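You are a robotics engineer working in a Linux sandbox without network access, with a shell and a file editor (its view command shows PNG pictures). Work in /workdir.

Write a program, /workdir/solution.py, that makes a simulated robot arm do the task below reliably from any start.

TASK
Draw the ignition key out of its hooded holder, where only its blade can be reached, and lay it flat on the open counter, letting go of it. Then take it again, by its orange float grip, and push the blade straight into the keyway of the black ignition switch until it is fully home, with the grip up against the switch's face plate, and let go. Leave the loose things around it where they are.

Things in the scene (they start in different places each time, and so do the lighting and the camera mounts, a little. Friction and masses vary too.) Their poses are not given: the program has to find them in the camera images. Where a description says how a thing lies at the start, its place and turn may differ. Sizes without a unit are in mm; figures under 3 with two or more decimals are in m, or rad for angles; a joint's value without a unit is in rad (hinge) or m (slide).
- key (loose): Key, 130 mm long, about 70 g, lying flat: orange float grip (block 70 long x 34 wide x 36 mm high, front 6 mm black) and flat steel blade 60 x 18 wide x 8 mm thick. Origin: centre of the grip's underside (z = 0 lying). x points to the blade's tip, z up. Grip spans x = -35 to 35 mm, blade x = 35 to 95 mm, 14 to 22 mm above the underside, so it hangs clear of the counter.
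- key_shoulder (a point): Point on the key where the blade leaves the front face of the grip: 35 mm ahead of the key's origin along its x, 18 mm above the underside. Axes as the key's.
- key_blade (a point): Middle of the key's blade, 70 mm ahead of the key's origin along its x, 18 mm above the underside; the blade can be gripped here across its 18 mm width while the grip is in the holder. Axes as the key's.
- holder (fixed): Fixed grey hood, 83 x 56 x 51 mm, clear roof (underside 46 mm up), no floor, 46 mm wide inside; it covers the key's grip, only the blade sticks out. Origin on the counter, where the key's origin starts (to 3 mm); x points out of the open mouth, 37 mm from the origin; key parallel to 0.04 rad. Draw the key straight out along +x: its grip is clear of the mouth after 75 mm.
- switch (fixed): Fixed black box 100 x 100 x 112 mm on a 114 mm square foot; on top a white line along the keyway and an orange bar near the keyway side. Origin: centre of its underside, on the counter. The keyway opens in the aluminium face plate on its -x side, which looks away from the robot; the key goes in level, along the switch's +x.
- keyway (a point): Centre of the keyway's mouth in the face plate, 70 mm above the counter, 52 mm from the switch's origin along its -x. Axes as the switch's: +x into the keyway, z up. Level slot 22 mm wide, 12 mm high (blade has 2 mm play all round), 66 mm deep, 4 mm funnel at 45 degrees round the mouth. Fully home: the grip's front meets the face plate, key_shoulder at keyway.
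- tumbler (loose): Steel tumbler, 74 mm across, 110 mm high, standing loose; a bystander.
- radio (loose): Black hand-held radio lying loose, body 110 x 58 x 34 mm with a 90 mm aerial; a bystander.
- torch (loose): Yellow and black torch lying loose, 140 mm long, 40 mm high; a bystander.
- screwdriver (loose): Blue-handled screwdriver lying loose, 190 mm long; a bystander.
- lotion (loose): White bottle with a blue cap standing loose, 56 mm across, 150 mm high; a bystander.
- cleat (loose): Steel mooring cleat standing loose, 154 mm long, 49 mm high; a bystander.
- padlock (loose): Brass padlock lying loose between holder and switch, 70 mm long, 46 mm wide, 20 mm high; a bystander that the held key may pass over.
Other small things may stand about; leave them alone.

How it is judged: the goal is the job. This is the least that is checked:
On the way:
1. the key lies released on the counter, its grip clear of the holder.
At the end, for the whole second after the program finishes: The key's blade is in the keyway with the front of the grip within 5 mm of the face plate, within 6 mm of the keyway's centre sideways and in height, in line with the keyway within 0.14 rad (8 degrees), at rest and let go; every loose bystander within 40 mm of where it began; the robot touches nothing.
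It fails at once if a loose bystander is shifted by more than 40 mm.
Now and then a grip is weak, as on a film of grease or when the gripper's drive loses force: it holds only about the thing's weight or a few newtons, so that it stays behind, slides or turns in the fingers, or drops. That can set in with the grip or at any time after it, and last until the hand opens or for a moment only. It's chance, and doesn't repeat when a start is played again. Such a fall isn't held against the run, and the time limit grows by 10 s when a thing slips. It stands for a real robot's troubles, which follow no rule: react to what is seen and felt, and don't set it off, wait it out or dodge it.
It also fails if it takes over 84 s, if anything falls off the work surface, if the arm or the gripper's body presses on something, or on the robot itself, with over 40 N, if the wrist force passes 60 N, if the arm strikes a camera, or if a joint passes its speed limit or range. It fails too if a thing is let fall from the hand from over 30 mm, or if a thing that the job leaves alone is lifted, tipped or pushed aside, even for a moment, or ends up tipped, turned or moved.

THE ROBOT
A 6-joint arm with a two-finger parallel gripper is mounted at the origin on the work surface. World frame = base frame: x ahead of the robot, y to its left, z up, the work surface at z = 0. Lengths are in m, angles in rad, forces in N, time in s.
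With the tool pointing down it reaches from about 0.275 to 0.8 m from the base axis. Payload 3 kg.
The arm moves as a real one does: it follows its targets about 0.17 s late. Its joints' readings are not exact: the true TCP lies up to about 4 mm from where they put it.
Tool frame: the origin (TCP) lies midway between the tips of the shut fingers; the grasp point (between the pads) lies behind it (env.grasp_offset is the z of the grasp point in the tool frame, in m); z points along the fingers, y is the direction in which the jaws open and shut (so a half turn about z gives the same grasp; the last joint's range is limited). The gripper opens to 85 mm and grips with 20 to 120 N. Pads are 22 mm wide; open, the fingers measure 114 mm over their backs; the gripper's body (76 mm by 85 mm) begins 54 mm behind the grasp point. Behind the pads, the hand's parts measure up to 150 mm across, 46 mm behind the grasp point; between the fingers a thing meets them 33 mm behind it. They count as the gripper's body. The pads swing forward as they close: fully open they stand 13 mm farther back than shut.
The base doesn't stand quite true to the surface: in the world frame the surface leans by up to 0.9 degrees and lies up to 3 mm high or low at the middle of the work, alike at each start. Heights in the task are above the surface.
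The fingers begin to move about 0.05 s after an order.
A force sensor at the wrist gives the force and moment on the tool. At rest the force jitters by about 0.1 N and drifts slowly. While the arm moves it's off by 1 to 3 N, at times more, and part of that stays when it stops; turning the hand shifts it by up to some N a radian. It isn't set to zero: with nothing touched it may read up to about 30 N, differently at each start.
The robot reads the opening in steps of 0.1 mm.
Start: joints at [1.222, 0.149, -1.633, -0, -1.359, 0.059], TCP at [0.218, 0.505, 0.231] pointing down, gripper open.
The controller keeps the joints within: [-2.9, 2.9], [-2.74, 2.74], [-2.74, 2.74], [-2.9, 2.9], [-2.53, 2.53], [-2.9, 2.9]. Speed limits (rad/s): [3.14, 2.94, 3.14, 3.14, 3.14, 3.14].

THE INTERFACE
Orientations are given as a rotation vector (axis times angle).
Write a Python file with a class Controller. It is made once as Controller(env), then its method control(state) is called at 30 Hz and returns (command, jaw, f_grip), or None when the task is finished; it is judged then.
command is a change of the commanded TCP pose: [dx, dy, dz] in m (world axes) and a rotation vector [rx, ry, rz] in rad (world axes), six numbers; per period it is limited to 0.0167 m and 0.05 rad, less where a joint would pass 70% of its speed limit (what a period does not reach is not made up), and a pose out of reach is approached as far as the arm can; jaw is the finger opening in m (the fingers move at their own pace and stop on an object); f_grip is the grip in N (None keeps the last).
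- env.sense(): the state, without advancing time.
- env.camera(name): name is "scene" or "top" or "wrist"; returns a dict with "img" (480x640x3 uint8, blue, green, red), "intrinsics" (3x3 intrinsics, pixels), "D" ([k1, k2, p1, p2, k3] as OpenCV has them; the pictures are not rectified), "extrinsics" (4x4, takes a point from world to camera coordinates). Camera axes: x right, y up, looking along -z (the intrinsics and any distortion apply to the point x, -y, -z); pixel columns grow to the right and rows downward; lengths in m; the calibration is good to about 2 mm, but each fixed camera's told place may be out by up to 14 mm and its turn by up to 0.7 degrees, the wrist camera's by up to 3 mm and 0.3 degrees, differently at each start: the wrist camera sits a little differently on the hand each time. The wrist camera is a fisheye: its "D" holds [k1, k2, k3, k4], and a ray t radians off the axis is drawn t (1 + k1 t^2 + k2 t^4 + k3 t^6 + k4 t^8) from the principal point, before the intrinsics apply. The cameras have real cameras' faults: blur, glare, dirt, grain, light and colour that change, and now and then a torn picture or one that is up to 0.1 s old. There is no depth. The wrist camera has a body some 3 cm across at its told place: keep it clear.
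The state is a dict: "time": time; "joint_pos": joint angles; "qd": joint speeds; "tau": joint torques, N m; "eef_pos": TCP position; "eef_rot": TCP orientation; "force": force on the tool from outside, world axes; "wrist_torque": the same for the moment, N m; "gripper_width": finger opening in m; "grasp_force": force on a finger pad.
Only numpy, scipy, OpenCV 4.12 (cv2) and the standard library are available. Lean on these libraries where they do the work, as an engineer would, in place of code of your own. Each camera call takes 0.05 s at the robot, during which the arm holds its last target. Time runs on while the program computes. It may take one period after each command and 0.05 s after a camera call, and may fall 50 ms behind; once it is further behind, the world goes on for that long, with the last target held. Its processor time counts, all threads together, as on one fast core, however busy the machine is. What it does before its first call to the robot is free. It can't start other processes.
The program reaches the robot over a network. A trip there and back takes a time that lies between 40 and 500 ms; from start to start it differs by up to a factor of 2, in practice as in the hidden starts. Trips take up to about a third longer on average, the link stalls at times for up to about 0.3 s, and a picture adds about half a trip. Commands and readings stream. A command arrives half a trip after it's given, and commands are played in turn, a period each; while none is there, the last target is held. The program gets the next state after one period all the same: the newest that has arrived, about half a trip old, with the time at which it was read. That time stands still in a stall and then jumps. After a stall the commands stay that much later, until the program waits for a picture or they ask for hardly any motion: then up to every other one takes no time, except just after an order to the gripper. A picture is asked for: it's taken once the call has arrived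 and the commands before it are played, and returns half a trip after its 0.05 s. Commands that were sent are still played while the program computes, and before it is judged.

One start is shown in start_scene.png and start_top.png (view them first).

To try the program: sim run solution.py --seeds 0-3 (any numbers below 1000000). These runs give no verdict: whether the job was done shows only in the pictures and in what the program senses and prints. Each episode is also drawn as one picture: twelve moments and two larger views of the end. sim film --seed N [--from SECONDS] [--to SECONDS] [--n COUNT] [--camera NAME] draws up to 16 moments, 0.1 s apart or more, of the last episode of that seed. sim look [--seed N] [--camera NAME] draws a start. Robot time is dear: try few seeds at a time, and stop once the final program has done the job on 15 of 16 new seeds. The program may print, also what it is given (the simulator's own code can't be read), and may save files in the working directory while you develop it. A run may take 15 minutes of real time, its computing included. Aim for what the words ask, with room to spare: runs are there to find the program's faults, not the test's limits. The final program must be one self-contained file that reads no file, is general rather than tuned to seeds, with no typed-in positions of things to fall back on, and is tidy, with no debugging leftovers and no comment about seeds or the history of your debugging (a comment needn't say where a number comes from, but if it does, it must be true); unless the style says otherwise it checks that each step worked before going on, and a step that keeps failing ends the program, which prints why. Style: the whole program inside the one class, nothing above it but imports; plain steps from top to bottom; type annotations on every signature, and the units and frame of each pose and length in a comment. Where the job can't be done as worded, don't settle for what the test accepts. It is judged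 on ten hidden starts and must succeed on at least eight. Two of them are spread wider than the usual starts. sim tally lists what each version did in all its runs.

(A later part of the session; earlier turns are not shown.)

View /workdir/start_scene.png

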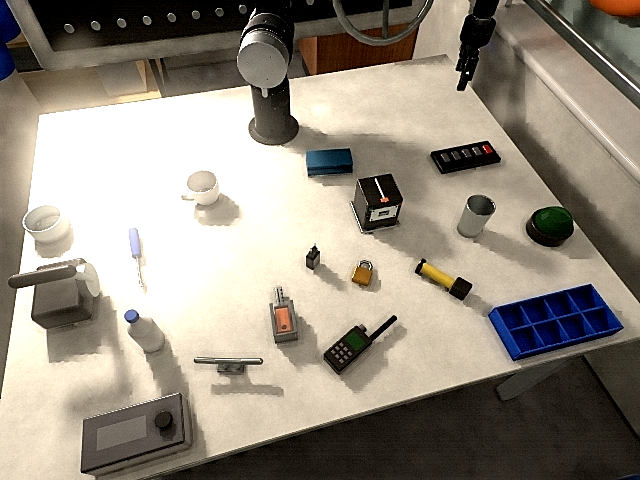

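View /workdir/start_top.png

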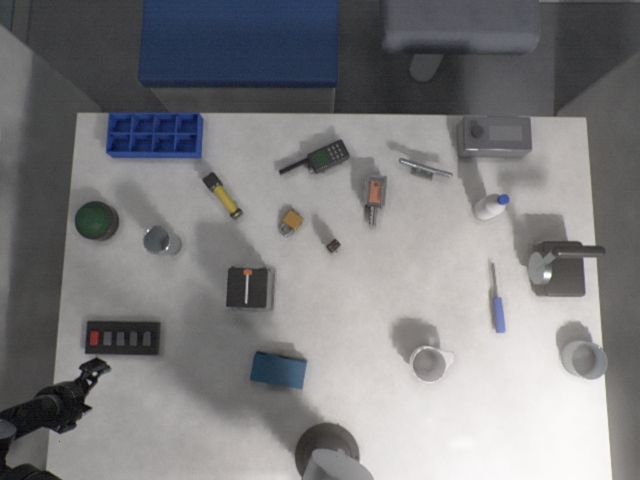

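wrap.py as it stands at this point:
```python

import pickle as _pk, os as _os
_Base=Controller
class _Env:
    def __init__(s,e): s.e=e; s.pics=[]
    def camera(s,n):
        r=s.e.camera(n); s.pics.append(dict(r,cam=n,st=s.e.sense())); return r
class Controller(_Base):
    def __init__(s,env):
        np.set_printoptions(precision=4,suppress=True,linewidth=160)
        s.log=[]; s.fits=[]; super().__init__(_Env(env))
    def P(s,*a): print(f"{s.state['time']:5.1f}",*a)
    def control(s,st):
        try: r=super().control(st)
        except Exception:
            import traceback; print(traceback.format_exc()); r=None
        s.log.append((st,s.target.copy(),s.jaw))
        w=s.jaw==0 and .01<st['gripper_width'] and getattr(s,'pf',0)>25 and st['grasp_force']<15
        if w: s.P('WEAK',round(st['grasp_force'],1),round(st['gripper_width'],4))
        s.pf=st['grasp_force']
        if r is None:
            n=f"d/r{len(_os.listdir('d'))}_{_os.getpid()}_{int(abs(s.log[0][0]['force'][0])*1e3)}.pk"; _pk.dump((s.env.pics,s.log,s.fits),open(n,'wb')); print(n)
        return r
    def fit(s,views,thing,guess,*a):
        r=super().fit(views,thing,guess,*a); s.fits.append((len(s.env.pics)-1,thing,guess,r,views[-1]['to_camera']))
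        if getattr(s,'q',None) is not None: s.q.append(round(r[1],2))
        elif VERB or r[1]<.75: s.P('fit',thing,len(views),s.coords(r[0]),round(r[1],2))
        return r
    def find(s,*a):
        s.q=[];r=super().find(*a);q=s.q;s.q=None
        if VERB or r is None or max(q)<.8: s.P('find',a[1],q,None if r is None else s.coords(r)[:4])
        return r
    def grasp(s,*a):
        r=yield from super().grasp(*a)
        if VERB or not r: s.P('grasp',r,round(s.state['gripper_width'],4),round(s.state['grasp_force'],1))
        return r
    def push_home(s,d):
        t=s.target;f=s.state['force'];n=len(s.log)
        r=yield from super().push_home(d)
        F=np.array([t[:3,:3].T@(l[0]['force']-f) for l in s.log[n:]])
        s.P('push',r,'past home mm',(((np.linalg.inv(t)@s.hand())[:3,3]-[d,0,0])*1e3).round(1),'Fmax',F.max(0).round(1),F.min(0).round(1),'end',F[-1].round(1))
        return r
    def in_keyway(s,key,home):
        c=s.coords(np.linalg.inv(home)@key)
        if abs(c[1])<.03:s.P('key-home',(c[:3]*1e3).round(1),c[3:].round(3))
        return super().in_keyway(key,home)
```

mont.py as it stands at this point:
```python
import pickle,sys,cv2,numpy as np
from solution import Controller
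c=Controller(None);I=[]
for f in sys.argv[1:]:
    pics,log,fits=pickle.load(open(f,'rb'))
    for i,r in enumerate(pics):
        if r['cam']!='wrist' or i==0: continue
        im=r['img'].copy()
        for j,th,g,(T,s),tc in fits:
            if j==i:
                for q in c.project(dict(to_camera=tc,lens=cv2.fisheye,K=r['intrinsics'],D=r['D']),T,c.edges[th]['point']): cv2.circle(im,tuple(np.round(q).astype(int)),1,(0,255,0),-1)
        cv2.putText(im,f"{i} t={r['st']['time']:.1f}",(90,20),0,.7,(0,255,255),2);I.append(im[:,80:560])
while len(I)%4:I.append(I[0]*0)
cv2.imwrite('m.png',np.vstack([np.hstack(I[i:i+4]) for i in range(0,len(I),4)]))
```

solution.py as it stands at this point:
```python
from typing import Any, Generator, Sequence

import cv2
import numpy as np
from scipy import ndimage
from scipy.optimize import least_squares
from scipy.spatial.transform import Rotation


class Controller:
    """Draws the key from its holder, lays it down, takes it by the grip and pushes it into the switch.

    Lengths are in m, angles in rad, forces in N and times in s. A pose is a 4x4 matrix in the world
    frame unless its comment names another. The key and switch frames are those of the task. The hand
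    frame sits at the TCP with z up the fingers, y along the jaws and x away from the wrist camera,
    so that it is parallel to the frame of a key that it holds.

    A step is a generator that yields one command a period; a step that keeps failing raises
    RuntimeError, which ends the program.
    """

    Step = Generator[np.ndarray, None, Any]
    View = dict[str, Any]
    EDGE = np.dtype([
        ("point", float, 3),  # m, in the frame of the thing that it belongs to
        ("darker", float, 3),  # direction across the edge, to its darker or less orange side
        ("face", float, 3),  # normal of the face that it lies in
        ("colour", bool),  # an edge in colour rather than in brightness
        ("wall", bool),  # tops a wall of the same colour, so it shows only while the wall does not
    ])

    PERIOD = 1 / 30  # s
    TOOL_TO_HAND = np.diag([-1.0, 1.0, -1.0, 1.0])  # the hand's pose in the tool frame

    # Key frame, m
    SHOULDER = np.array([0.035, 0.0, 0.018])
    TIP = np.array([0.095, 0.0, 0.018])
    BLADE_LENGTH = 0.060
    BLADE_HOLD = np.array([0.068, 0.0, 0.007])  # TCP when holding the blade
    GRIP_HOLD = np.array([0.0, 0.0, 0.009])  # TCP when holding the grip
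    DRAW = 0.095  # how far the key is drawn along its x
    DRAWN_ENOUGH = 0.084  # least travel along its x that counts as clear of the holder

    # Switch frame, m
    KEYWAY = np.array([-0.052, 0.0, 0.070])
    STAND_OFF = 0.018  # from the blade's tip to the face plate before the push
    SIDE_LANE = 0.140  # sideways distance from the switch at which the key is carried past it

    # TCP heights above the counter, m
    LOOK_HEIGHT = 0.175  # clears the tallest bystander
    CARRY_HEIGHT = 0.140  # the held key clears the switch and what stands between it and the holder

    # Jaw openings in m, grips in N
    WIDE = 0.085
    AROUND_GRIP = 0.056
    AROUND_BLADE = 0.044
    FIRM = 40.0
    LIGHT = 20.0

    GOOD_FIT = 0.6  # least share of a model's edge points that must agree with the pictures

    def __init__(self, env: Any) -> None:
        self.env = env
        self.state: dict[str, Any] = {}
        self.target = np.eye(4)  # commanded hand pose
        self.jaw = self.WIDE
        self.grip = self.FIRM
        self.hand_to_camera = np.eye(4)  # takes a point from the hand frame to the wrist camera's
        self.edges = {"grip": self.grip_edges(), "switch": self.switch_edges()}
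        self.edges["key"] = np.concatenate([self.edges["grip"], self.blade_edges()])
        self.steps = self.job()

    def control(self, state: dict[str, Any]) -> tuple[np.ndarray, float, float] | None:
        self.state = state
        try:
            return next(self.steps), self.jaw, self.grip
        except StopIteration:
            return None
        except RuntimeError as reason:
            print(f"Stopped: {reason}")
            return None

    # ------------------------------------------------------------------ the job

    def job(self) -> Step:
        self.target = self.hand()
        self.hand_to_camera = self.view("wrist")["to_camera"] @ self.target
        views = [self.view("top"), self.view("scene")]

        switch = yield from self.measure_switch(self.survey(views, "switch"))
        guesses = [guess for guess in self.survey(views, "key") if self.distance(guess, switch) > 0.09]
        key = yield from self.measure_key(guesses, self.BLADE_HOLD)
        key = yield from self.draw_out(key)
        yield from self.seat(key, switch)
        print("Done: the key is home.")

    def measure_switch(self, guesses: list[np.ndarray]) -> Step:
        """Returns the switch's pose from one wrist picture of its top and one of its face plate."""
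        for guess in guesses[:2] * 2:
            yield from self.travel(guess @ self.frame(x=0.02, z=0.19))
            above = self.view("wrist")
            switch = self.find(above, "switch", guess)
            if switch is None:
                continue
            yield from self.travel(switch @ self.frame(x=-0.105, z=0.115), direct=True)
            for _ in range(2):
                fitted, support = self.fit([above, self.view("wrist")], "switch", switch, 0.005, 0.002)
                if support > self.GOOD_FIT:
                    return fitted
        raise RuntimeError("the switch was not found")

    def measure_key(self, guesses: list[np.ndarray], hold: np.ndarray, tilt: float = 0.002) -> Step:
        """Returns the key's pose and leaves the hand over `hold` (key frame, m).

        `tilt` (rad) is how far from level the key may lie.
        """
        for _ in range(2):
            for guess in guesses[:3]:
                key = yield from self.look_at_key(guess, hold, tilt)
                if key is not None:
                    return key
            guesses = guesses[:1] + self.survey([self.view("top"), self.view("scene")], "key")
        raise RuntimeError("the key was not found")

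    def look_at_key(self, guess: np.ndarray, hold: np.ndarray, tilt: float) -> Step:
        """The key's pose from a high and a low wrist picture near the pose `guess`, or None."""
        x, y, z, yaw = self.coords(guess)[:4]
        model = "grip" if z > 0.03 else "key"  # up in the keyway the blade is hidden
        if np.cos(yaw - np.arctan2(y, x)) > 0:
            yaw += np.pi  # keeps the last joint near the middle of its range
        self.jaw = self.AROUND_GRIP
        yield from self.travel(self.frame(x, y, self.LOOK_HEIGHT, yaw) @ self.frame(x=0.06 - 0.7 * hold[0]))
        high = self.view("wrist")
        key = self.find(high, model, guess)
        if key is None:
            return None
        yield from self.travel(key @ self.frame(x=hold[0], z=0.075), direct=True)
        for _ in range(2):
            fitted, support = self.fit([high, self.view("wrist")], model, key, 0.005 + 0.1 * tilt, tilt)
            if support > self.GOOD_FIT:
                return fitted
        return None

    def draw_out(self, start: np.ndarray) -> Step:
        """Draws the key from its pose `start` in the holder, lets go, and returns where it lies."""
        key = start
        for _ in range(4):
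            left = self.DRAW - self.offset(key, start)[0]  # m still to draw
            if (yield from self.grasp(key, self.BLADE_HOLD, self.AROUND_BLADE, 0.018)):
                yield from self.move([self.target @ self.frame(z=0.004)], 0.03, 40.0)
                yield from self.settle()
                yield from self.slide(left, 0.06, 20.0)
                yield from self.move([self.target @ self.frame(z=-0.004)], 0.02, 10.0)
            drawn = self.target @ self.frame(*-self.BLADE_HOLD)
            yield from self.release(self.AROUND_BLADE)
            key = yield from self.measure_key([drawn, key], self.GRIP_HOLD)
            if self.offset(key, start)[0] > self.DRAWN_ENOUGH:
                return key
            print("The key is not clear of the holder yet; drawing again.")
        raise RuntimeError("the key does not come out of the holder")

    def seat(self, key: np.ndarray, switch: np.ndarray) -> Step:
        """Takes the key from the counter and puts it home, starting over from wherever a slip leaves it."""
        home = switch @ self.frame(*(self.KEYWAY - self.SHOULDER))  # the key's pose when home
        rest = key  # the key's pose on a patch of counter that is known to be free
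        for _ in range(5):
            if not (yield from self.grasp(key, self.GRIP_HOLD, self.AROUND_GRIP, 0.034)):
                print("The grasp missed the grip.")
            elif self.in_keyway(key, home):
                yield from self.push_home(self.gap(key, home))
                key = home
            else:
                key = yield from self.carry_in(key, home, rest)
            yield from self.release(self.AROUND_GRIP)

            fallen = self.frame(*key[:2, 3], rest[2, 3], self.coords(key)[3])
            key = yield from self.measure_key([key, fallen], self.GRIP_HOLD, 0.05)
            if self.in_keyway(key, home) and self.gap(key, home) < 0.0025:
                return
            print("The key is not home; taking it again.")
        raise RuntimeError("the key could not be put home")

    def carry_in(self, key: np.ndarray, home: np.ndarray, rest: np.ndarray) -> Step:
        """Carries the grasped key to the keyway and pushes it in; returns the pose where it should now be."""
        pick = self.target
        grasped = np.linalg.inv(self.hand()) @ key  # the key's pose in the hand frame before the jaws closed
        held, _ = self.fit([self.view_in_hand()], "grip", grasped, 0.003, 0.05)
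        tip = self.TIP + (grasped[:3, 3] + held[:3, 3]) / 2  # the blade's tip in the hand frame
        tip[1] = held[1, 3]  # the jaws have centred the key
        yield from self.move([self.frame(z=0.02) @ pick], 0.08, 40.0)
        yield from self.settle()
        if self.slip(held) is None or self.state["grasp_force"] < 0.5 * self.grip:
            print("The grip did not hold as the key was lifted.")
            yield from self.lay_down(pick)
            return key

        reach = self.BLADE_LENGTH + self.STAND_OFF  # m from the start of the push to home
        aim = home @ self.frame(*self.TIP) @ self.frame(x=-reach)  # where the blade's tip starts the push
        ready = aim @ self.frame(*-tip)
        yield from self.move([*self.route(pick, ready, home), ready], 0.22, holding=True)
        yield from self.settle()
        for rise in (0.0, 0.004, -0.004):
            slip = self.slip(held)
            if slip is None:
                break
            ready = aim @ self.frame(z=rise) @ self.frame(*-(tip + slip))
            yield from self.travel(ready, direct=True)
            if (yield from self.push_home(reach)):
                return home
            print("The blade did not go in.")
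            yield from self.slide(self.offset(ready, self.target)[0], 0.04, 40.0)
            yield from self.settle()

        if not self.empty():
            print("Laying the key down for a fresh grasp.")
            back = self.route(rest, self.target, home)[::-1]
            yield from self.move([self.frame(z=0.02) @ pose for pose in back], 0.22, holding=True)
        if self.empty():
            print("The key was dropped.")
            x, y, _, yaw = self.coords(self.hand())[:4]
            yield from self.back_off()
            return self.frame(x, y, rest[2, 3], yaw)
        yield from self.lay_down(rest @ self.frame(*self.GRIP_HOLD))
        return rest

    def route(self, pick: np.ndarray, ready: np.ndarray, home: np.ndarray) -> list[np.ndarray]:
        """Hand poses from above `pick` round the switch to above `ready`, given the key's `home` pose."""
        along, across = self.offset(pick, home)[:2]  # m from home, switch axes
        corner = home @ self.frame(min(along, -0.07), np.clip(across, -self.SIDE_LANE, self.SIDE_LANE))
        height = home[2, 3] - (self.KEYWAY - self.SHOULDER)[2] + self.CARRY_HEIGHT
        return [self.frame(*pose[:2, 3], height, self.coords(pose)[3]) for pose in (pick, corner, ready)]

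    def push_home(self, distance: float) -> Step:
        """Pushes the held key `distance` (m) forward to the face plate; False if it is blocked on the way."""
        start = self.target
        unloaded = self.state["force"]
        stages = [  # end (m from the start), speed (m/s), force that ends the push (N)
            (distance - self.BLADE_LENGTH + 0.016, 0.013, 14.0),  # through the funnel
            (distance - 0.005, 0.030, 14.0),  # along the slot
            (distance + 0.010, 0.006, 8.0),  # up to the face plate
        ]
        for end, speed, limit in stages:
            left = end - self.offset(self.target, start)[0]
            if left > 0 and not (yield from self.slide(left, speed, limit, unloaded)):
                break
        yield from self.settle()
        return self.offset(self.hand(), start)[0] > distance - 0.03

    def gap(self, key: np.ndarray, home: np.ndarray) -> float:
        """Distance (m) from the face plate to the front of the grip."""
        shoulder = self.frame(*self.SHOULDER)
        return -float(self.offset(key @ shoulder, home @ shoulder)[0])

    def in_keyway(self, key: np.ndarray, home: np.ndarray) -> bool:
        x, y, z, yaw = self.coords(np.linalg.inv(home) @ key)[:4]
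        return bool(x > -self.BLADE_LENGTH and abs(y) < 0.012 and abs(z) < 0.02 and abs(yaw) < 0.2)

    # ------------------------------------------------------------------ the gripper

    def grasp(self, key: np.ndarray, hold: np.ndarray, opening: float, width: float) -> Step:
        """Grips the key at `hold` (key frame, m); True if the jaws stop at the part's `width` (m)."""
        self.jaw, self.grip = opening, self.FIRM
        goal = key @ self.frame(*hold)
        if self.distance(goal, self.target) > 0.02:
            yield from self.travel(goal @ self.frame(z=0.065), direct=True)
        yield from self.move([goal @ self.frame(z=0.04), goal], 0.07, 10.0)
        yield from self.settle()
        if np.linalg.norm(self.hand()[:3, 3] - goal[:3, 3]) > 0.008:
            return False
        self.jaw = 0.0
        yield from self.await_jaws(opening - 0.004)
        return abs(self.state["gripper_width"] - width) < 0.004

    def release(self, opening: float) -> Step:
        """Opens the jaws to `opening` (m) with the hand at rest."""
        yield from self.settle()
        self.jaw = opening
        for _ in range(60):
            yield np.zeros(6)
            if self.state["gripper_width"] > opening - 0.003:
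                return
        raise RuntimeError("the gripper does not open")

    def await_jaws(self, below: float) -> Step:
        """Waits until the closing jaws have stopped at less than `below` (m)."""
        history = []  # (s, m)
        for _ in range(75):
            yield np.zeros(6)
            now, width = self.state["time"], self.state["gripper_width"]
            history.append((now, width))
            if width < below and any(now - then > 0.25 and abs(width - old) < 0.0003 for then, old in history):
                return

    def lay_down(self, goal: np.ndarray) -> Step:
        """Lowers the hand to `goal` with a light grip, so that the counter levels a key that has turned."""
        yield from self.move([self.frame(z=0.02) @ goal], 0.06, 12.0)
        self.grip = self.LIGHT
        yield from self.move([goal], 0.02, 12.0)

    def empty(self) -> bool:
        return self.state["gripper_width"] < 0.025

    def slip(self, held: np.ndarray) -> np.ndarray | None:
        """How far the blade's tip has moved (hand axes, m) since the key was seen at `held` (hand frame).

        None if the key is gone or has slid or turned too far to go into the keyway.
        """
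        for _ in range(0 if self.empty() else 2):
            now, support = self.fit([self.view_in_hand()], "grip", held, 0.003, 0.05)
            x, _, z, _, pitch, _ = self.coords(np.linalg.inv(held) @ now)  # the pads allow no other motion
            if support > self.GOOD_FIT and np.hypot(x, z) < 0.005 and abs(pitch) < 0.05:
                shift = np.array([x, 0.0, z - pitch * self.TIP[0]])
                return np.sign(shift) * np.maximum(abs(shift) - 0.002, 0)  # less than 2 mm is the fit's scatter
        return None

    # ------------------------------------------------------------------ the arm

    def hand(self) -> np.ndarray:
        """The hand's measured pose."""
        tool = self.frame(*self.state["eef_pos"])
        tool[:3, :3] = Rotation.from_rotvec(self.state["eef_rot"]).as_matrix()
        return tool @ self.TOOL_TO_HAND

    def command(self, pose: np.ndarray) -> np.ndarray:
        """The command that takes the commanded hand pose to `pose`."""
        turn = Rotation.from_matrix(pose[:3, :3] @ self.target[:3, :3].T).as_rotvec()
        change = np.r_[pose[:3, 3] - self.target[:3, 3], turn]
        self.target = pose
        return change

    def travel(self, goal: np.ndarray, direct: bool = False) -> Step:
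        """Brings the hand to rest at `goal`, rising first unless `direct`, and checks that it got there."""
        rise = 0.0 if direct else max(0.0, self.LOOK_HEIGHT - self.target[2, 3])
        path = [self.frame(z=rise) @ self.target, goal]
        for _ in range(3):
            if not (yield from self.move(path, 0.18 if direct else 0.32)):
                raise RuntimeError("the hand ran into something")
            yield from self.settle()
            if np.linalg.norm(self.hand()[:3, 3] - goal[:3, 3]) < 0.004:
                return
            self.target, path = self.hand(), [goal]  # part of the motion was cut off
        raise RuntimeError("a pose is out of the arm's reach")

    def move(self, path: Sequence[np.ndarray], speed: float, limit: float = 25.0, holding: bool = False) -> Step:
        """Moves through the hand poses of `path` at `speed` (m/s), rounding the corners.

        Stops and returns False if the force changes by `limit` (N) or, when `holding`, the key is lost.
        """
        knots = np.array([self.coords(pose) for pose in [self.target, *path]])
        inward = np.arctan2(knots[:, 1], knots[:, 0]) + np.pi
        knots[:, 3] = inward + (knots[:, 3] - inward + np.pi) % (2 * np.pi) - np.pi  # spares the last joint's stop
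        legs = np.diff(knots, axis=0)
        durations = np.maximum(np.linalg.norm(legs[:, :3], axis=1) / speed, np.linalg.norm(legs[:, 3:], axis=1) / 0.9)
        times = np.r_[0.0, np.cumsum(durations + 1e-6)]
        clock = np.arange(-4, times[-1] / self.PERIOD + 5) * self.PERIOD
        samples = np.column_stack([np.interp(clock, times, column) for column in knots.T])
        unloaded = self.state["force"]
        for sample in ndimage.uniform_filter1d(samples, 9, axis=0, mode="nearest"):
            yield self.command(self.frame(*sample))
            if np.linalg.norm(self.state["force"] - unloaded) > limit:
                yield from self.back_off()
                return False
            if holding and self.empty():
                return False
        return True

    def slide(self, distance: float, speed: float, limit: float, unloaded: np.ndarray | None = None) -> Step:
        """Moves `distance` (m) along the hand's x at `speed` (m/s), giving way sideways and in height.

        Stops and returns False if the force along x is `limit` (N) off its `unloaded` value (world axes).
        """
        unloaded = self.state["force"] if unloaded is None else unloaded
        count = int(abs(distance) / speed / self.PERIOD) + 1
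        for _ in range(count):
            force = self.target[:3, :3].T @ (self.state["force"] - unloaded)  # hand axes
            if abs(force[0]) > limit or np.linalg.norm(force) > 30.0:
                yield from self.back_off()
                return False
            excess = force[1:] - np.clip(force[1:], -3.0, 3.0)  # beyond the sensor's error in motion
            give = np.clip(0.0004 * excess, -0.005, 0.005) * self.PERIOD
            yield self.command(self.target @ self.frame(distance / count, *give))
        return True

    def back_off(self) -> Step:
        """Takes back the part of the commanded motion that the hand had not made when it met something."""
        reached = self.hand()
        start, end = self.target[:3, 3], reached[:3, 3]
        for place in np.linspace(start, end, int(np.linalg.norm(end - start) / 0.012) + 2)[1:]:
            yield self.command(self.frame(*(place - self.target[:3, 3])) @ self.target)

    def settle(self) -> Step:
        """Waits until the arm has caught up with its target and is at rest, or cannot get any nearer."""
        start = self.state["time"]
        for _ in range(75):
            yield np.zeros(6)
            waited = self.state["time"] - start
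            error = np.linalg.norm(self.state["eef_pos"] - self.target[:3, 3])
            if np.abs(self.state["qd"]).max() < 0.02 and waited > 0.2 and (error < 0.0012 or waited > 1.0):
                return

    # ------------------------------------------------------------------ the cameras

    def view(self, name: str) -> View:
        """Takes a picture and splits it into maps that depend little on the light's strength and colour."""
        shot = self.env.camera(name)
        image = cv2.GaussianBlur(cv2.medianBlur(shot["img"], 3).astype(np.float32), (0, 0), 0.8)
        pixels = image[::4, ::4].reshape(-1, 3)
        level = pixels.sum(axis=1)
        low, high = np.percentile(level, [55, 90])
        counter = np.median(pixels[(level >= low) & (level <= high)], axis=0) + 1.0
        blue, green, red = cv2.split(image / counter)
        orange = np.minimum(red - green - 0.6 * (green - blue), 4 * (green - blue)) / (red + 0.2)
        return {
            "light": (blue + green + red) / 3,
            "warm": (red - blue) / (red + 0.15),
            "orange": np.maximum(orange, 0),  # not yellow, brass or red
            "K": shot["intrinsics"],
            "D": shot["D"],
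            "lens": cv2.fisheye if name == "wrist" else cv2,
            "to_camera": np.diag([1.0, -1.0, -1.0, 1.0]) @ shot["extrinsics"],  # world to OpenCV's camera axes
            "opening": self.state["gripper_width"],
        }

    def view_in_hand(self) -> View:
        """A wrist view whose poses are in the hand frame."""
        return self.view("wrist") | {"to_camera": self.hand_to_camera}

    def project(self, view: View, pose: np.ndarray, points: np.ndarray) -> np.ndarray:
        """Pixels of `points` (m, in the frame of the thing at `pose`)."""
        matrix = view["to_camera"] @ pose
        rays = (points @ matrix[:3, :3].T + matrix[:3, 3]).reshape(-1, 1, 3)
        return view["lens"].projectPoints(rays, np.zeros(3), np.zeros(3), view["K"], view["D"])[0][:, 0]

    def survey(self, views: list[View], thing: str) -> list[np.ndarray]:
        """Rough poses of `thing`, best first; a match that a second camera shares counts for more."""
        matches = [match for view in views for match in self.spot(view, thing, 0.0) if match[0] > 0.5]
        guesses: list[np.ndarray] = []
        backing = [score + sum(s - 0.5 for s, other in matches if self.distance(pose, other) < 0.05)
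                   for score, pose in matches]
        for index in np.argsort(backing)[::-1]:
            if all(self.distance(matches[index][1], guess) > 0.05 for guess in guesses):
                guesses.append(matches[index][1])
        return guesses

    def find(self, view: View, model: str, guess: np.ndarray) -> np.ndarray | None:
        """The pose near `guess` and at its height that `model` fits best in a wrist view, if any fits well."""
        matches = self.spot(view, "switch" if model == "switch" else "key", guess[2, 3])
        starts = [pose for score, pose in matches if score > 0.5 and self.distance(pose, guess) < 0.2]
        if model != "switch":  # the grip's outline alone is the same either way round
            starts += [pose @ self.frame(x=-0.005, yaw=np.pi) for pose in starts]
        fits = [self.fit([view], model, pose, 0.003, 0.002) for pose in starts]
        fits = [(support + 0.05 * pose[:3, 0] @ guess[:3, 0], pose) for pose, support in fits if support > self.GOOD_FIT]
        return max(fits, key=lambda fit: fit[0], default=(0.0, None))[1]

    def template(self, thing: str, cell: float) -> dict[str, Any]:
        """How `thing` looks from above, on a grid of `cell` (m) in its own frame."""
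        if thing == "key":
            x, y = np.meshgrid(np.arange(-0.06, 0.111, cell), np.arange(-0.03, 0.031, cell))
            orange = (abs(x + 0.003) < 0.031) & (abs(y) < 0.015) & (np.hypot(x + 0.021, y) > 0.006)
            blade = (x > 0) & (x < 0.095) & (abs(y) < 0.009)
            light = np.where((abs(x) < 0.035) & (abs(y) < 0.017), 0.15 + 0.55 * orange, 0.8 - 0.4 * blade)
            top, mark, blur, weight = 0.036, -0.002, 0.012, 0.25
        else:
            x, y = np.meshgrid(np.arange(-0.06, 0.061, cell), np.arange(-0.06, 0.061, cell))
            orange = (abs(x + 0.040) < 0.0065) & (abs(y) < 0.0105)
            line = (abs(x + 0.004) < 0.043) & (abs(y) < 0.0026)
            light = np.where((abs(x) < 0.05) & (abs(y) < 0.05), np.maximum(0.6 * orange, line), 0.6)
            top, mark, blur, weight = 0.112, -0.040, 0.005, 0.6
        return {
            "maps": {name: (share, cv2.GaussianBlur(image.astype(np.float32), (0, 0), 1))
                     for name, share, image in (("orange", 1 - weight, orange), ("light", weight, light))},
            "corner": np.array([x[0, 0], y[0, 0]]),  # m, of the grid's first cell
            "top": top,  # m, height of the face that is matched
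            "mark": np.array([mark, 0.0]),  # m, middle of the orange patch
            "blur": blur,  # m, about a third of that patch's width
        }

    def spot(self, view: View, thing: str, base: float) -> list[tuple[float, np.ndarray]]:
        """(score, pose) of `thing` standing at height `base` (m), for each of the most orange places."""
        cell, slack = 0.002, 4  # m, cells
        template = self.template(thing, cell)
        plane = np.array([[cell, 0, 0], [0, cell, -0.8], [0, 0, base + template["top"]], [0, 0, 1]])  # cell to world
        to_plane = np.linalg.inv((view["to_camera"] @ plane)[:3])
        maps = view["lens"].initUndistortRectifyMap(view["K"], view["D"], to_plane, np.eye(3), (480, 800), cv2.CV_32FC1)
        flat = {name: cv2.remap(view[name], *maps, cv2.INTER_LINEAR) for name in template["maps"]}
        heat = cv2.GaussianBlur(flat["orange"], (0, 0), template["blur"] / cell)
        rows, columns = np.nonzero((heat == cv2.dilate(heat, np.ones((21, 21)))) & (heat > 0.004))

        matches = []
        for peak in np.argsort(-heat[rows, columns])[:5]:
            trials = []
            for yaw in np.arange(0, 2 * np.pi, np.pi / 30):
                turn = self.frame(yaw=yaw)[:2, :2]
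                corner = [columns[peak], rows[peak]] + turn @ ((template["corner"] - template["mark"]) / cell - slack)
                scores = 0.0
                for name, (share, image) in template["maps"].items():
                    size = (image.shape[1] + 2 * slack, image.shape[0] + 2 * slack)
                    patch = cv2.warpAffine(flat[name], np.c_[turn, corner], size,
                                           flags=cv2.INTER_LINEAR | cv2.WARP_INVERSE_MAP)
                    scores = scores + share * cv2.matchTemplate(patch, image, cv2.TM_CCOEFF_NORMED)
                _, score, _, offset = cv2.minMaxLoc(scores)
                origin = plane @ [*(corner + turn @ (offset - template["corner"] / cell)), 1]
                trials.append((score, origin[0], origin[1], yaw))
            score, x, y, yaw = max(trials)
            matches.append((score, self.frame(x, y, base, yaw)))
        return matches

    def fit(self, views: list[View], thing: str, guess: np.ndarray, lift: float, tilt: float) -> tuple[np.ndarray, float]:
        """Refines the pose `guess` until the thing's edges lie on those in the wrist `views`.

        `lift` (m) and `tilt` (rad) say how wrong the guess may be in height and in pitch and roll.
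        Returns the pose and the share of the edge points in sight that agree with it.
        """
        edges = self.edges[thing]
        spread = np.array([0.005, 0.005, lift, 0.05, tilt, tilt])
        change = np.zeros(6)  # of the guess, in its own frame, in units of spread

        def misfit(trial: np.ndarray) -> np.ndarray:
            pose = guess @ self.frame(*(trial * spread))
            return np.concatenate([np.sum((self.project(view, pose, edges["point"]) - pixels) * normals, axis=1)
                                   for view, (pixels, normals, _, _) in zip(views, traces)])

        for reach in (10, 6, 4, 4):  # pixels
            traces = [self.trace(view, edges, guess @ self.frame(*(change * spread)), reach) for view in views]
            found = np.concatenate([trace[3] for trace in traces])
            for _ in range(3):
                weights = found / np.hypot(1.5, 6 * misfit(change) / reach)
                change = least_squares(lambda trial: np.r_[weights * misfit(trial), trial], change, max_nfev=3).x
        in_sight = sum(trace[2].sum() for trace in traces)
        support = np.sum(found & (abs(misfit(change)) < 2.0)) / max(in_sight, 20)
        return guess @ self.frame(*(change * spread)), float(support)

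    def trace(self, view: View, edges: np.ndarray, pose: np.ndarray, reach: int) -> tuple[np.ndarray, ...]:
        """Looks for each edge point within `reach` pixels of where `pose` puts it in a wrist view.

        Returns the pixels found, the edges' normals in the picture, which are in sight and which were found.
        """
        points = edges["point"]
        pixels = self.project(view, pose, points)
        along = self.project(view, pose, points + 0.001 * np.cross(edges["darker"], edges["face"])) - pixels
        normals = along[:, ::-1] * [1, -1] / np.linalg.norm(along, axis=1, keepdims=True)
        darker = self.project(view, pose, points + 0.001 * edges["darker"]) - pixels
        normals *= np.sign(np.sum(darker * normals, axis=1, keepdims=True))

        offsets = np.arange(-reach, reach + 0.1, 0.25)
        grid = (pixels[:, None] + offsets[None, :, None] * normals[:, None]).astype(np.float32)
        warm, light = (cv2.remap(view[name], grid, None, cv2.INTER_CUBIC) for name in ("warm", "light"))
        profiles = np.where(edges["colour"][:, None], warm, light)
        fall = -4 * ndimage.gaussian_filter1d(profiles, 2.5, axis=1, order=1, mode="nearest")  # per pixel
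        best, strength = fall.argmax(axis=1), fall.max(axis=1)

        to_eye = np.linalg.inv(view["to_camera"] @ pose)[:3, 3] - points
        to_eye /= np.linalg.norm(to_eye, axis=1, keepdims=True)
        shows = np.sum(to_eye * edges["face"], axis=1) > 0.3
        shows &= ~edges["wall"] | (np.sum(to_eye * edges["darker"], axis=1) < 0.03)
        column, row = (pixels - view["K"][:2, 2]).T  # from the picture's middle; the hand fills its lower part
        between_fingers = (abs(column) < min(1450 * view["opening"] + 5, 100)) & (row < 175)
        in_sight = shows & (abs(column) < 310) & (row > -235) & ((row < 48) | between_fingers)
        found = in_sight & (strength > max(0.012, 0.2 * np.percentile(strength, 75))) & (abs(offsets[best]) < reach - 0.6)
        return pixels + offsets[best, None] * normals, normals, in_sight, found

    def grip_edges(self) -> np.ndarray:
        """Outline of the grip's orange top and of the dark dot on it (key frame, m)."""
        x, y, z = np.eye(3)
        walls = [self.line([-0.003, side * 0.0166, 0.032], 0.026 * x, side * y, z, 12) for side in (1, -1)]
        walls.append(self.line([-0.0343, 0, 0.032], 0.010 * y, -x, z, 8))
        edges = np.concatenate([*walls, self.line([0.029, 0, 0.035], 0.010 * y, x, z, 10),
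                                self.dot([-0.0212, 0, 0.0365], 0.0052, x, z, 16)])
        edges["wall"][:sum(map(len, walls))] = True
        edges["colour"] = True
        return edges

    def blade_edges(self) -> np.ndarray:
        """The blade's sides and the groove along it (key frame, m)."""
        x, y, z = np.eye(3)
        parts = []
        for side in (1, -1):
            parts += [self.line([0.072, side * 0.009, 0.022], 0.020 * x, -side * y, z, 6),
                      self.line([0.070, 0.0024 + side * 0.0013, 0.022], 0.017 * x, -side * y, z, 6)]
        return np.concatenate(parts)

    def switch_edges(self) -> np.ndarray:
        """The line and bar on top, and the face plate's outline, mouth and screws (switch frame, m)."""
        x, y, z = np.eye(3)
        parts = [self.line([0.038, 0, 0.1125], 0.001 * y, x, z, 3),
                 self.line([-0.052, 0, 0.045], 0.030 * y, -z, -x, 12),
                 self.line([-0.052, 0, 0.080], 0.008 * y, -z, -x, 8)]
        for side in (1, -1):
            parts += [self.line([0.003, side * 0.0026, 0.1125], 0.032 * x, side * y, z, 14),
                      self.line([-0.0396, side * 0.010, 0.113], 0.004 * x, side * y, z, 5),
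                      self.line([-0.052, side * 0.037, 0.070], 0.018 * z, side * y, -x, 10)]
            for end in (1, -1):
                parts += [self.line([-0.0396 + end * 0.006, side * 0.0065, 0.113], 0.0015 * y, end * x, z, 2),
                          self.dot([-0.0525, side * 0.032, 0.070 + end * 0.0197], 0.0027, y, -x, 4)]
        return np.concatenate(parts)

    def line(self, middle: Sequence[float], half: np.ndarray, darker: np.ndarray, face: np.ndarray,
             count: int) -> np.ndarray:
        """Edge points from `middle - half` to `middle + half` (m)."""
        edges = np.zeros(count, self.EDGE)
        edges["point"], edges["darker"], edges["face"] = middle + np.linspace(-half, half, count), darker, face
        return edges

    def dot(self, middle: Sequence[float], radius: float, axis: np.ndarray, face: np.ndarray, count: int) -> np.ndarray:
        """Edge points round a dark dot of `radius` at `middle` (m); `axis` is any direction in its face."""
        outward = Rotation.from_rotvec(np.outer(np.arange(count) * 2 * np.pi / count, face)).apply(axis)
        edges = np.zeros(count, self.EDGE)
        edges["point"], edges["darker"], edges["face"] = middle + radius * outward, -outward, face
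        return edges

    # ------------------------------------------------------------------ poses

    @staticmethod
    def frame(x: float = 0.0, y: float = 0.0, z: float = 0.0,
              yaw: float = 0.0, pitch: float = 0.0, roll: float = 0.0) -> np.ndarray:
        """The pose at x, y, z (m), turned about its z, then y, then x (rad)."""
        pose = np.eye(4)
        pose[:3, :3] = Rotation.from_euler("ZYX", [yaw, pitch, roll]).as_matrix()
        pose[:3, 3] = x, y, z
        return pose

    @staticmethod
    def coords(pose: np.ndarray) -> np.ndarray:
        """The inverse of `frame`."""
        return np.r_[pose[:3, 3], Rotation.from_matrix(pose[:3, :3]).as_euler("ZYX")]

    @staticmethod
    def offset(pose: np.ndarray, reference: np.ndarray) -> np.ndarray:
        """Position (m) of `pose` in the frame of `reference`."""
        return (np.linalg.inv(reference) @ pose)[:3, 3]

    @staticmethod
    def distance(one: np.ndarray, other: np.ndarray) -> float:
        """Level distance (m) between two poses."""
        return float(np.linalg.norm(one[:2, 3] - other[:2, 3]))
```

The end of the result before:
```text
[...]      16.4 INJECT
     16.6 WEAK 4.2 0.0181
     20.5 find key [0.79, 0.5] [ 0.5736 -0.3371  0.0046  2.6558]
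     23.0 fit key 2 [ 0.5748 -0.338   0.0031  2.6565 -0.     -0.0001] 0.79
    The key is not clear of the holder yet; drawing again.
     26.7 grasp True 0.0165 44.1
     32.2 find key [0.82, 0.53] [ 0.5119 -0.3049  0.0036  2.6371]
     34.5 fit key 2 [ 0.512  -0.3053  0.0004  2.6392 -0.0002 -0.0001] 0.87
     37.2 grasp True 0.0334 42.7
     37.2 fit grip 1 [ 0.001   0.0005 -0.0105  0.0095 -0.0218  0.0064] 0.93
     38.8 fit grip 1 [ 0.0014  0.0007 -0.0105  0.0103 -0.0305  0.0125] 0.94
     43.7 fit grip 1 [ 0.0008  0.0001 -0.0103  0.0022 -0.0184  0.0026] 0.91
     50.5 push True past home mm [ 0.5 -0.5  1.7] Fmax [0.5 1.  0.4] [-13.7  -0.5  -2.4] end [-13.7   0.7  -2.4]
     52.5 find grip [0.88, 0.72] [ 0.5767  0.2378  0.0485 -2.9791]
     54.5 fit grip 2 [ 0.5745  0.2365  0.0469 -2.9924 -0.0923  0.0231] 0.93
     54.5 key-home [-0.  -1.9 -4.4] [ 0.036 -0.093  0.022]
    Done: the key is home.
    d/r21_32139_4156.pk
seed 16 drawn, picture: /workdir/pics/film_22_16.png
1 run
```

```bash
cd /workdir; python3 mont.py d/r18_*; sim film --seed 13 --from 28.3 --to 29.8 --n 16
```

View /workdir/m.png

```text
picture: /workdir/pics/part_1_13.png
```

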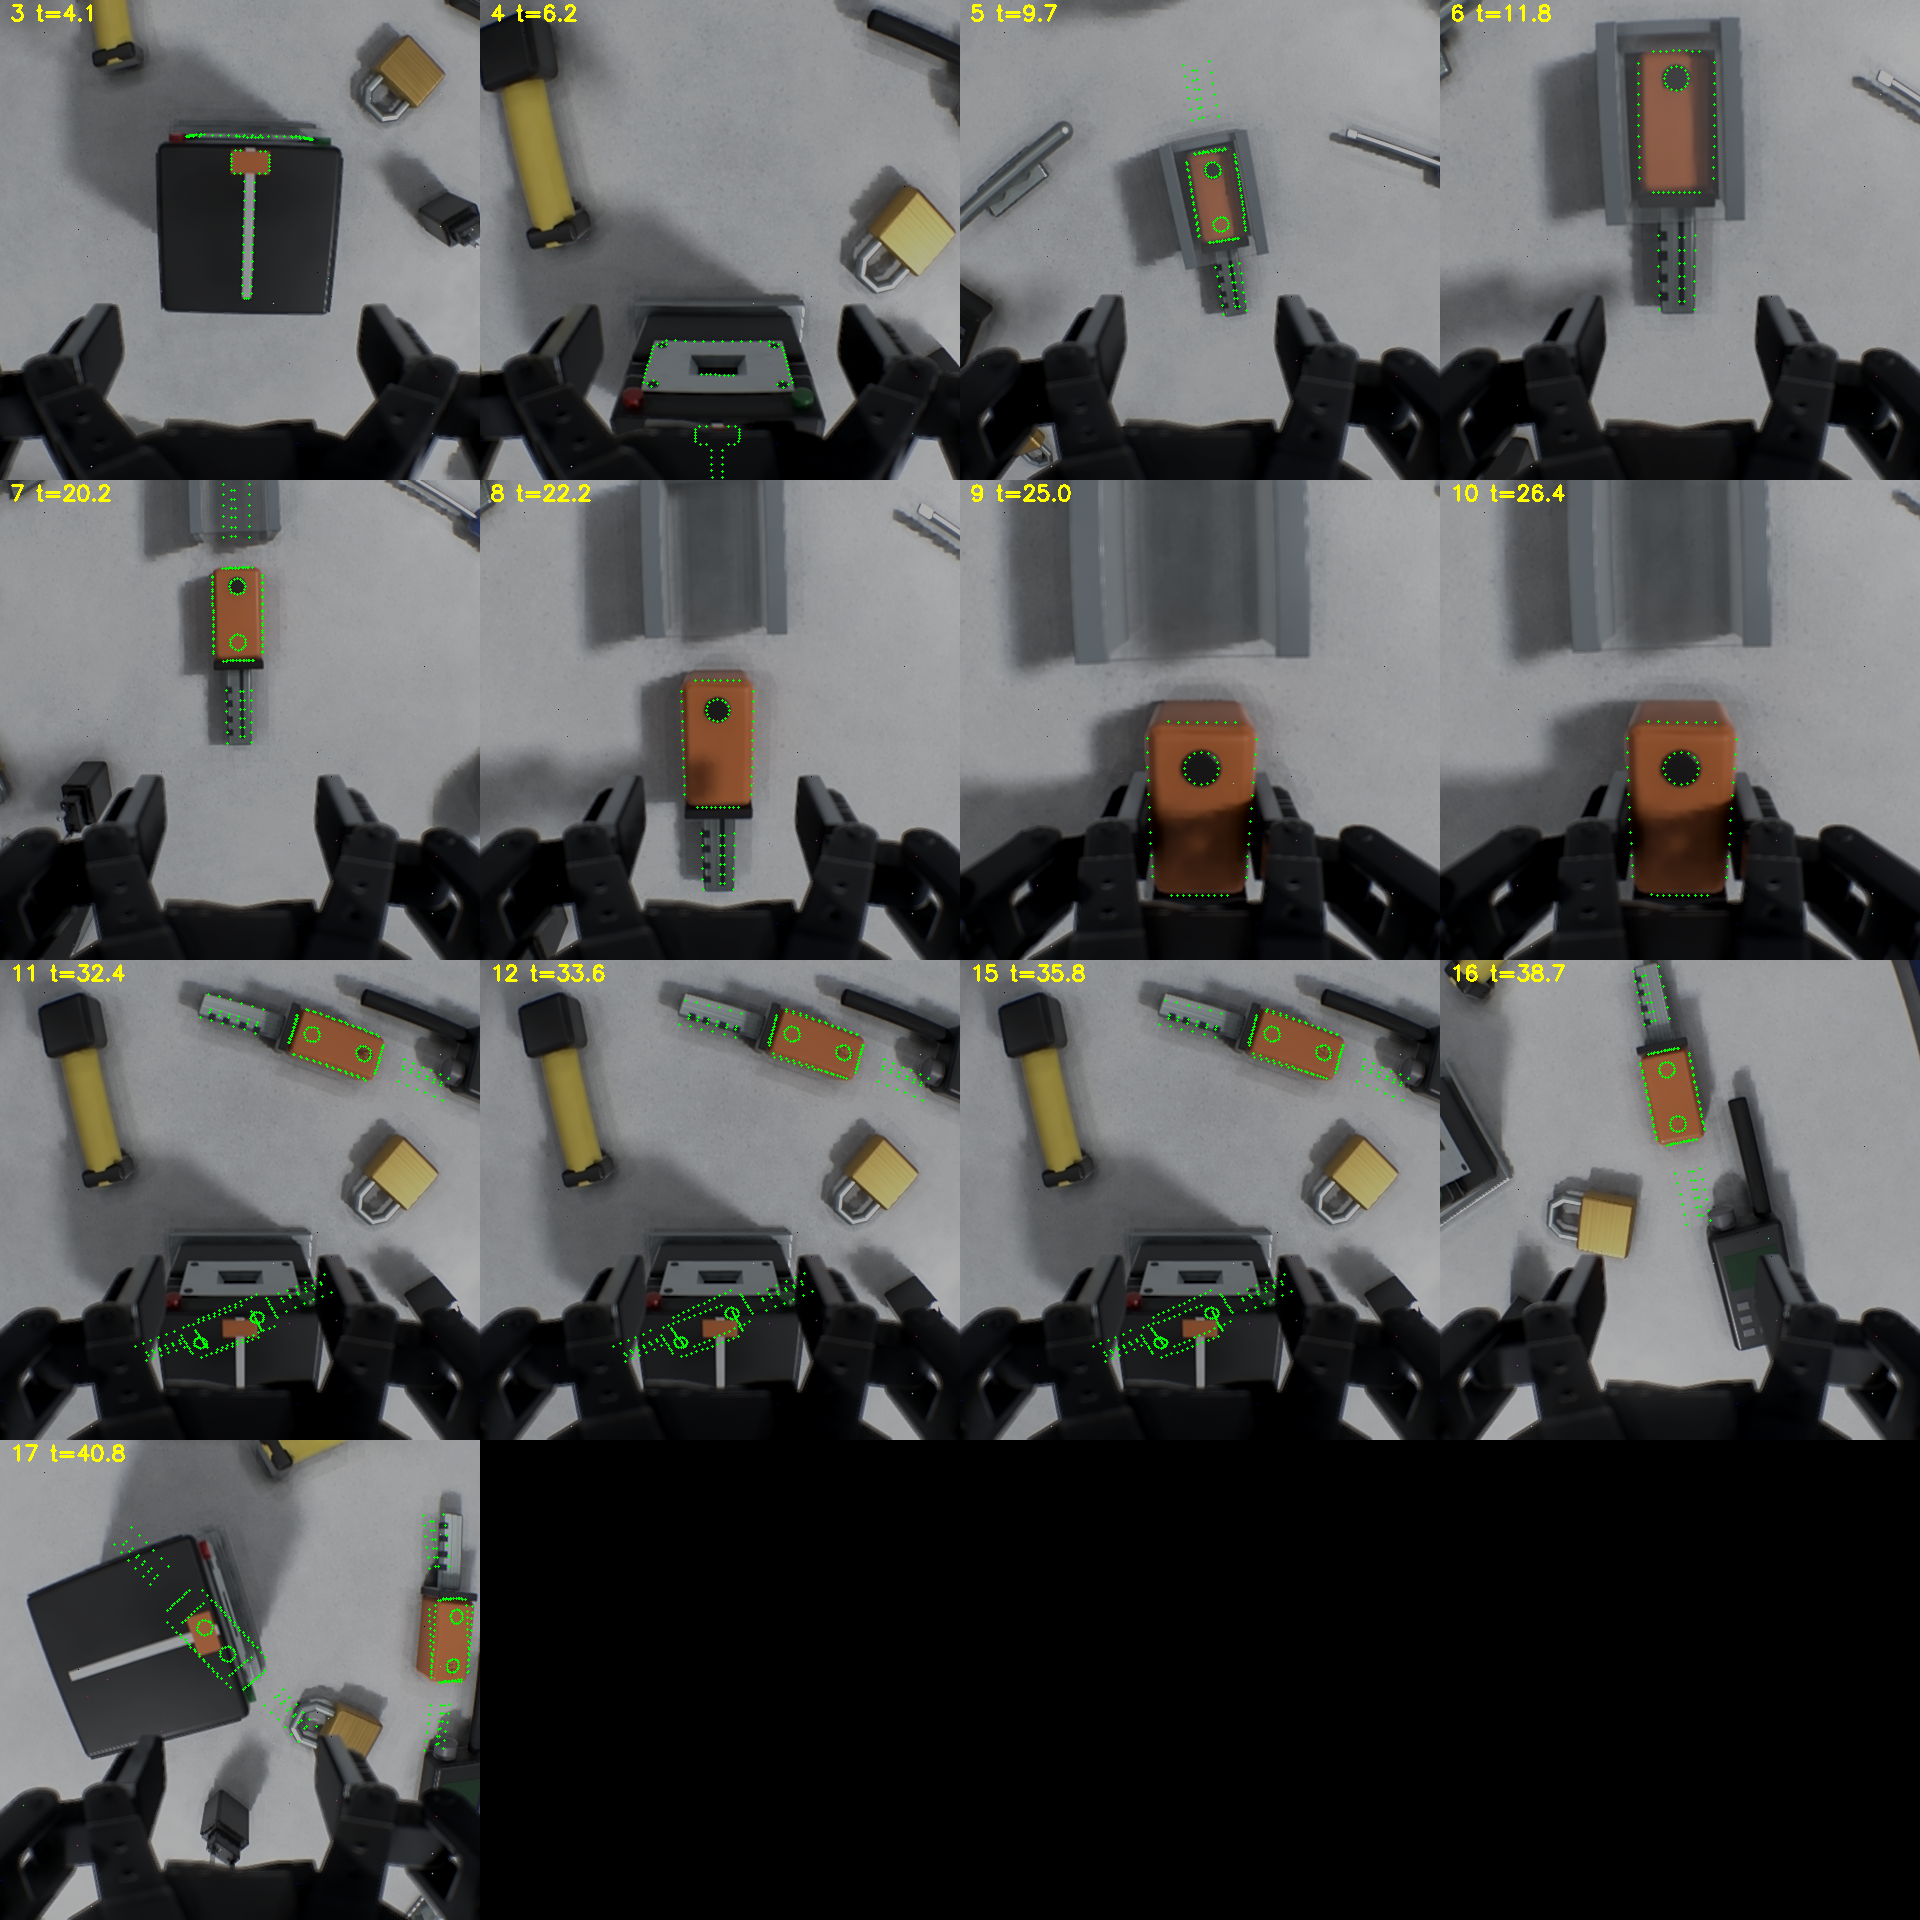

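```bash
cd /workdir; python3 - <<'E'
s=open('solution.py').read()
def rep(a,b,n=1):
    global s
    assert s.count(a)==n,(a,s.count(a))
    s=s.replace(a,b)
rep('''        self.edges = {"grip": self.grip_edges(), "switch": self.switch_edges()}
        self.edges["key"] = np.concatenate([self.edges["grip"], self.blade_edges()])
''','''        self.held_width = 0.0  # m, jaw opening on the part last grasped
        self.face_up = True  # whether the key lies with its marked face up
''')
rep('''        ("wall", bool),''','''        ("shiny", bool),  # of bare steel, which may be the lighter side instead
        ("wall", bool),''')
rep('''            switch = self.find(above, "switch", guess)
            if switch is None:
                continue
''','''            switch = self.find_switch(above, guess)
            if switch is None:
                continue
''')
rep('self.fit([above, self.view("wrist")], "switch", switch,','self.fit([above, self.view("wrist")], self.switch_edges(), switch,')
rep('''        model = "grip" if z > 0.03 else "key"  # up in the keyway the blade is hidden
''','''        blade = z < 0.03  # up in the keyway the blade is hidden
''')
rep('self.find(high, model, guess)','self.find_key(high, guess, blade)')
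rep('''        for _ in range(2):
            fitted, support = self.fit([high, self.view("wrist")], model, key,''','''        edges = self.key_edges(self.face_up, blade)
        for _ in range(2):
            fitted, support = self.fit([high, self.view("wrist")], edges, key,''')
rep('held, _ = self.fit([self.view_in_hand()], "grip", grasped, 0.003, 0.05)','held, _ = self.fit_in_hand(grasped)')
rep('now, support = self.fit([self.view_in_hand()], "grip", held, 0.003, 0.05)','now, support = self.fit_in_hand(held)')
a=s.index("    def view_in_hand(");b=s.index("    def project(")
s=s[:a]+s[b:]
a=s.index("    def find(");b=s.index("    def template(")
s=s[:a]+'''    def find_switch(self, view: View, guess: np.ndarray) -> np.ndarray | None:
        """The switch's pose in a wrist view of its top, if it is near `guess`."""
        for score, start in sorted(self.spot(view, "switch", guess[2, 3]), key=lambda match: -match[0]):
            if score > 0.6 and self.distance(start, guess) < 0.1:
                pose, support = self.fit([view], self.switch_edges(), start, 0.003, 0.002)
                if support > self.GOOD_FIT:
                    return pose
        return None

    def find_key(self, view: View, guess: np.ndarray, blade: bool) -> np.ndarray | None:
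        """The key's pose in a wrist view, if it is near `guess` and at its height; notes which face is up."""
        starts = [pose for score, pose in self.spot(view, "key", guess[2, 3])
                  if score > 0.5 and self.distance(pose, guess) < 0.25]
        starts += [pose @ self.frame(x=-0.005, yaw=np.pi) for pose in starts]  # the grip is alike either way round
        for face_up, least in ((True, 0.72), (False, 0.66), (True, self.GOOD_FIT)):
            fits = [self.fit([view], self.key_edges(face_up, blade), pose, 0.003, 0.002) for pose in starts]
            fits = [(support + 0.05 * pose[:3, 0] @ guess[:3, 0], pose) for pose, support in fits if support > least]
            if fits:
                self.face_up = face_up
                return max(fits, key=lambda fit: fit[0])[1]
        return None

    def fit_in_hand(self, guess: np.ndarray) -> tuple[np.ndarray, float]:
        """Takes a wrist picture and fits the held key's grip; poses are in the hand frame."""
        view = self.view("wrist") | {"to_camera": self.hand_to_camera}
        return self.fit([view], self.key_edges(self.face_up, blade=False), guess, 0.003, 0.05)

'''+s[b:]
rep('''    def fit(self, views: list[View], thing: str, guess: np.ndarray, lift: float, tilt: float) -> tuple[np.ndarray, float]:
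        """Refines the pose `guess` until the thing's edges lie''','''    def fit(self, views: list[View], edges: np.ndarray, guess: np.ndarray,
            lift: float, tilt: float) -> tuple[np.ndarray, float]:
        """Refines the pose `guess` until a thing's `edges` lie''')
rep("        edges = self.edges[thing]\n","")
rep("        best, strength =","        fall = np.where(edges[\"shiny\"][:, None], abs(fall), fall)\n        best, strength =")
a=s.index("    def grip_edges(");b=s.index("    def switch_edges(")
s=s[:a]+'''    def key_edges(self, face_up: bool, blade: bool) -> np.ndarray:
        """The key from above, with or without its blade (key frame, m).

        A key on its back is the same shape, but lacks the dot on the grip and the groove in the blade.
        """
        x, y, z = np.eye(3)
        parts = [self.line([-0.0343, 0, 0.032], 0.010 * y, -x, z, 8, "colour", "wall"),
                 self.line([0.029, 0, 0.035], 0.010 * y, x, z, 10, "colour")]
        if face_up:
            parts.append(self.dot([-0.0212, 0, 0.0365], 0.0052, x, z, 16, "colour"))
        for side in (1, -1):
            parts.append(self.line([-0.003, side * 0.0166, 0.032], 0.026 * x, side * y, z, 12, "colour", "wall"))
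            if blade and face_up:
                parts += [self.line([0.072, side * 0.009, 0.022], 0.020 * x, -side * y, z, 6),
                          self.line([0.070, 0.0024 + side * 0.0013, 0.022], 0.017 * x, -side * y, z, 6)]
            elif blade:
                parts += [self.line([0.072, side * 0.009, 0.022], 0.020 * x, -side * y, z, 6, "shiny"),
                          self.line([0.032, side * 0.017, 0.036], 0.0015 * x, -side * y, z, 4)]
        return np.concatenate(parts)

'''+s[b:]
a=s.index("    def line(");b=s.index("    # ------------------------------------------------------------------ poses")
s=s[:a]+'''    def line(self, middle: Sequence[float], half: np.ndarray, darker: np.ndarray, face: np.ndarray,
             count: int, *flags: str) -> np.ndarray:
        """Edge points from `middle - half` to `middle + half` (m)."""
        return self.edge_points(middle + np.linspace(-half, half, count), darker, face, flags)

    def dot(self, middle: Sequence[float], radius: float, axis: np.ndarray, face: np.ndarray,
            count: int, *flags: str) -> np.ndarray:
        """Edge points round a dark dot of `radius` at `middle` (m); `axis` is any direction in its face."""
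        outward = Rotation.from_rotvec(np.outer(np.arange(count) * 2 * np.pi / count, face)).apply(axis)
        return self.edge_points(middle + radius * outward, -outward, face, flags)

    def edge_points(self, points: np.ndarray, darker: np.ndarray, face: np.ndarray, flags: Sequence[str]) -> np.ndarray:
        """Packs `points` (m) into an EDGE array with the named `flags` set."""
        edges = np.zeros(len(points), self.EDGE)
        edges["point"], edges["darker"], edges["face"] = points, darker, face
        for flag in flags:
            edges[flag] = True
        return edges

'''+s[b:]
rep("AROUND_GRIP = 0.056","AROUND_GRIP = 0.052")
rep('''        return abs(self.state["gripper_width"] - width) < 0.004''','''        self.held_width = self.state["gripper_width"]
        return abs(self.held_width - width) < 0.004''')
rep('''        return self.state["gripper_width"] < 0.025''','''        """Whether the jaws have closed on past the part that they held."""
        return self.state["gripper_width"] < self.held_width - 0.005''')
rep('''            elif self.in_keyway(key, home):
                yield from self.push_home(self.gap(key, home))
                key = home
''','''            elif self.held_width > 0.0348 and self.state["grasp_force"] > 0.8 * self.grip:
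                yield from self.release(self.AROUND_GRIP)
                yield from self.travel(self.frame(z=0.1) @ self.target, direct=True)
                raise RuntimeError("the key has fallen on its side, and its blade cannot be turned level")
            elif self.in_keyway(key, home):
                gap = self.gap(key, home)
                yield from self.move([home @ self.frame(x=-gap) @ self.frame(*self.GRIP_HOLD)], 0.02)  # level it
                yield from self.settle()
                yield from self.push_home(gap)
                key = home
''')
rep('''                yield from self.back_off()
                return False
            excess''','''                yield from self.back_off()
                return False
            if self.empty():
                return False
            excess''')
rep('''        Stops and returns False if the force along x is `limit` (N) off its `unloaded` value (world axes).''','''        Stops and returns False if the key is lost or the force along x is `limit` (N) off its
        `unloaded` value (world axes).''')
rep('''        return self.offset(self.hand(), start)[0] > distance - 0.03''','''        return self.empty() or self.offset(self.hand(), start)[0] > distance - 0.03''')
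rep("to the face plate; False if it is blocked on the way.","to the face plate; False if it is stuck on the way.")
rep("inward + (knots[:, 3] - inward + np.pi) % (2 * np.pi) - np.pi  # spares the last joint's stop","inward + np.clip((knots[:, 3] - inward + np.pi) % (2 * np.pi) - np.pi, -2.75, 2.75)")
rep("+ np.pi\n        knots","+ np.pi  # the yaw at which the last joint is mid-range\n        knots")
rep("goal[:3, 3]) < 0.004:","goal[:3, 3]) < 0.006:")
rep("            yield from self.back_off()\n            return self.frame(x, y","            return self.frame(x, y")
open('solution.py','w').write(s)
s=open('wrap.py').read()
s=s.replace("def find(s,*a):","def find_key(s,*a):").replace("super().find(*a)","super().find_key(*a)").replace("max(q)<.8: s.P('find',a[1],q,","max(q)<.8 or not s.face_up: s.P('find',s.face_up,q,").replace("s.P('fit',thing,","s.P('fit',len(thing),")
open('wrap.py','w').write(s)
s=open('mont.py').read().replace("c.edges[th]['point']","th['point']");open('mont.py','w').write(s)
E
cat > off.py <<'E'
import pickle,sys,numpy as np,glob,time
from solution import Controller
np.set_printoptions(precision=4,suppress=True,linewidth=170)
class E:
    def camera(s,n):return s.r
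class C(Controller):
    def fit(s,*a):
        r=super().fit(*a);s.q.append(round(r[1],2));return r
e=E();c=C(e)
P=pickle.load(open(glob.glob('d/r18_*')[0],'rb'))[0]
for i in (5,7,11,12,16,17):
    e.r=P[i];c.state=P[i]['st'];c.q=[];g=c.hand();g[2,3]=0;t=time.time()
    k=c.find_key(c.view('wrist'),g,True);print(i,c.q,c.face_up,None if k is None else c.coords(k),time.time()-t)
E
python3 off.py
```

```text
5 [0.97, 0.49] True [ 0.6096 -0.2647  0.0011  2.2625 -0.     -0.    ] 0.2530064582824707
7 [0.91, 0.53] True [ 0.5485 -0.1918  0.0005  2.2735 -0.0001 -0.    ] 0.2331840991973877
11 [0.6, 0.23, 0.39, 0.16, 0.96, 0.16, 0.6, 0.17] False [0.7456 0.1329 0.0017 1.4634 0.0001 0.0001] 0.4030635356903076
12 [0.51, 0.25, 0.39, 0.22, 0.96, 0.24, 0.57, 0.11] False [0.7455 0.133  0.0019 1.4636 0.0001 0.0001] 0.36325931549072266
16 [0.6, 0.51, 0.98, 0.69] False [0.7471 0.134  0.0016 1.4612 0.     0.0001] 0.3197169303894043
17 [0.39, 0.09, 0.46, 0.21, 0.56, 0.26, 0.64, 0.28, 0.39, 0.09, 0.46, 0.21] False None 0.48488330841064453
```

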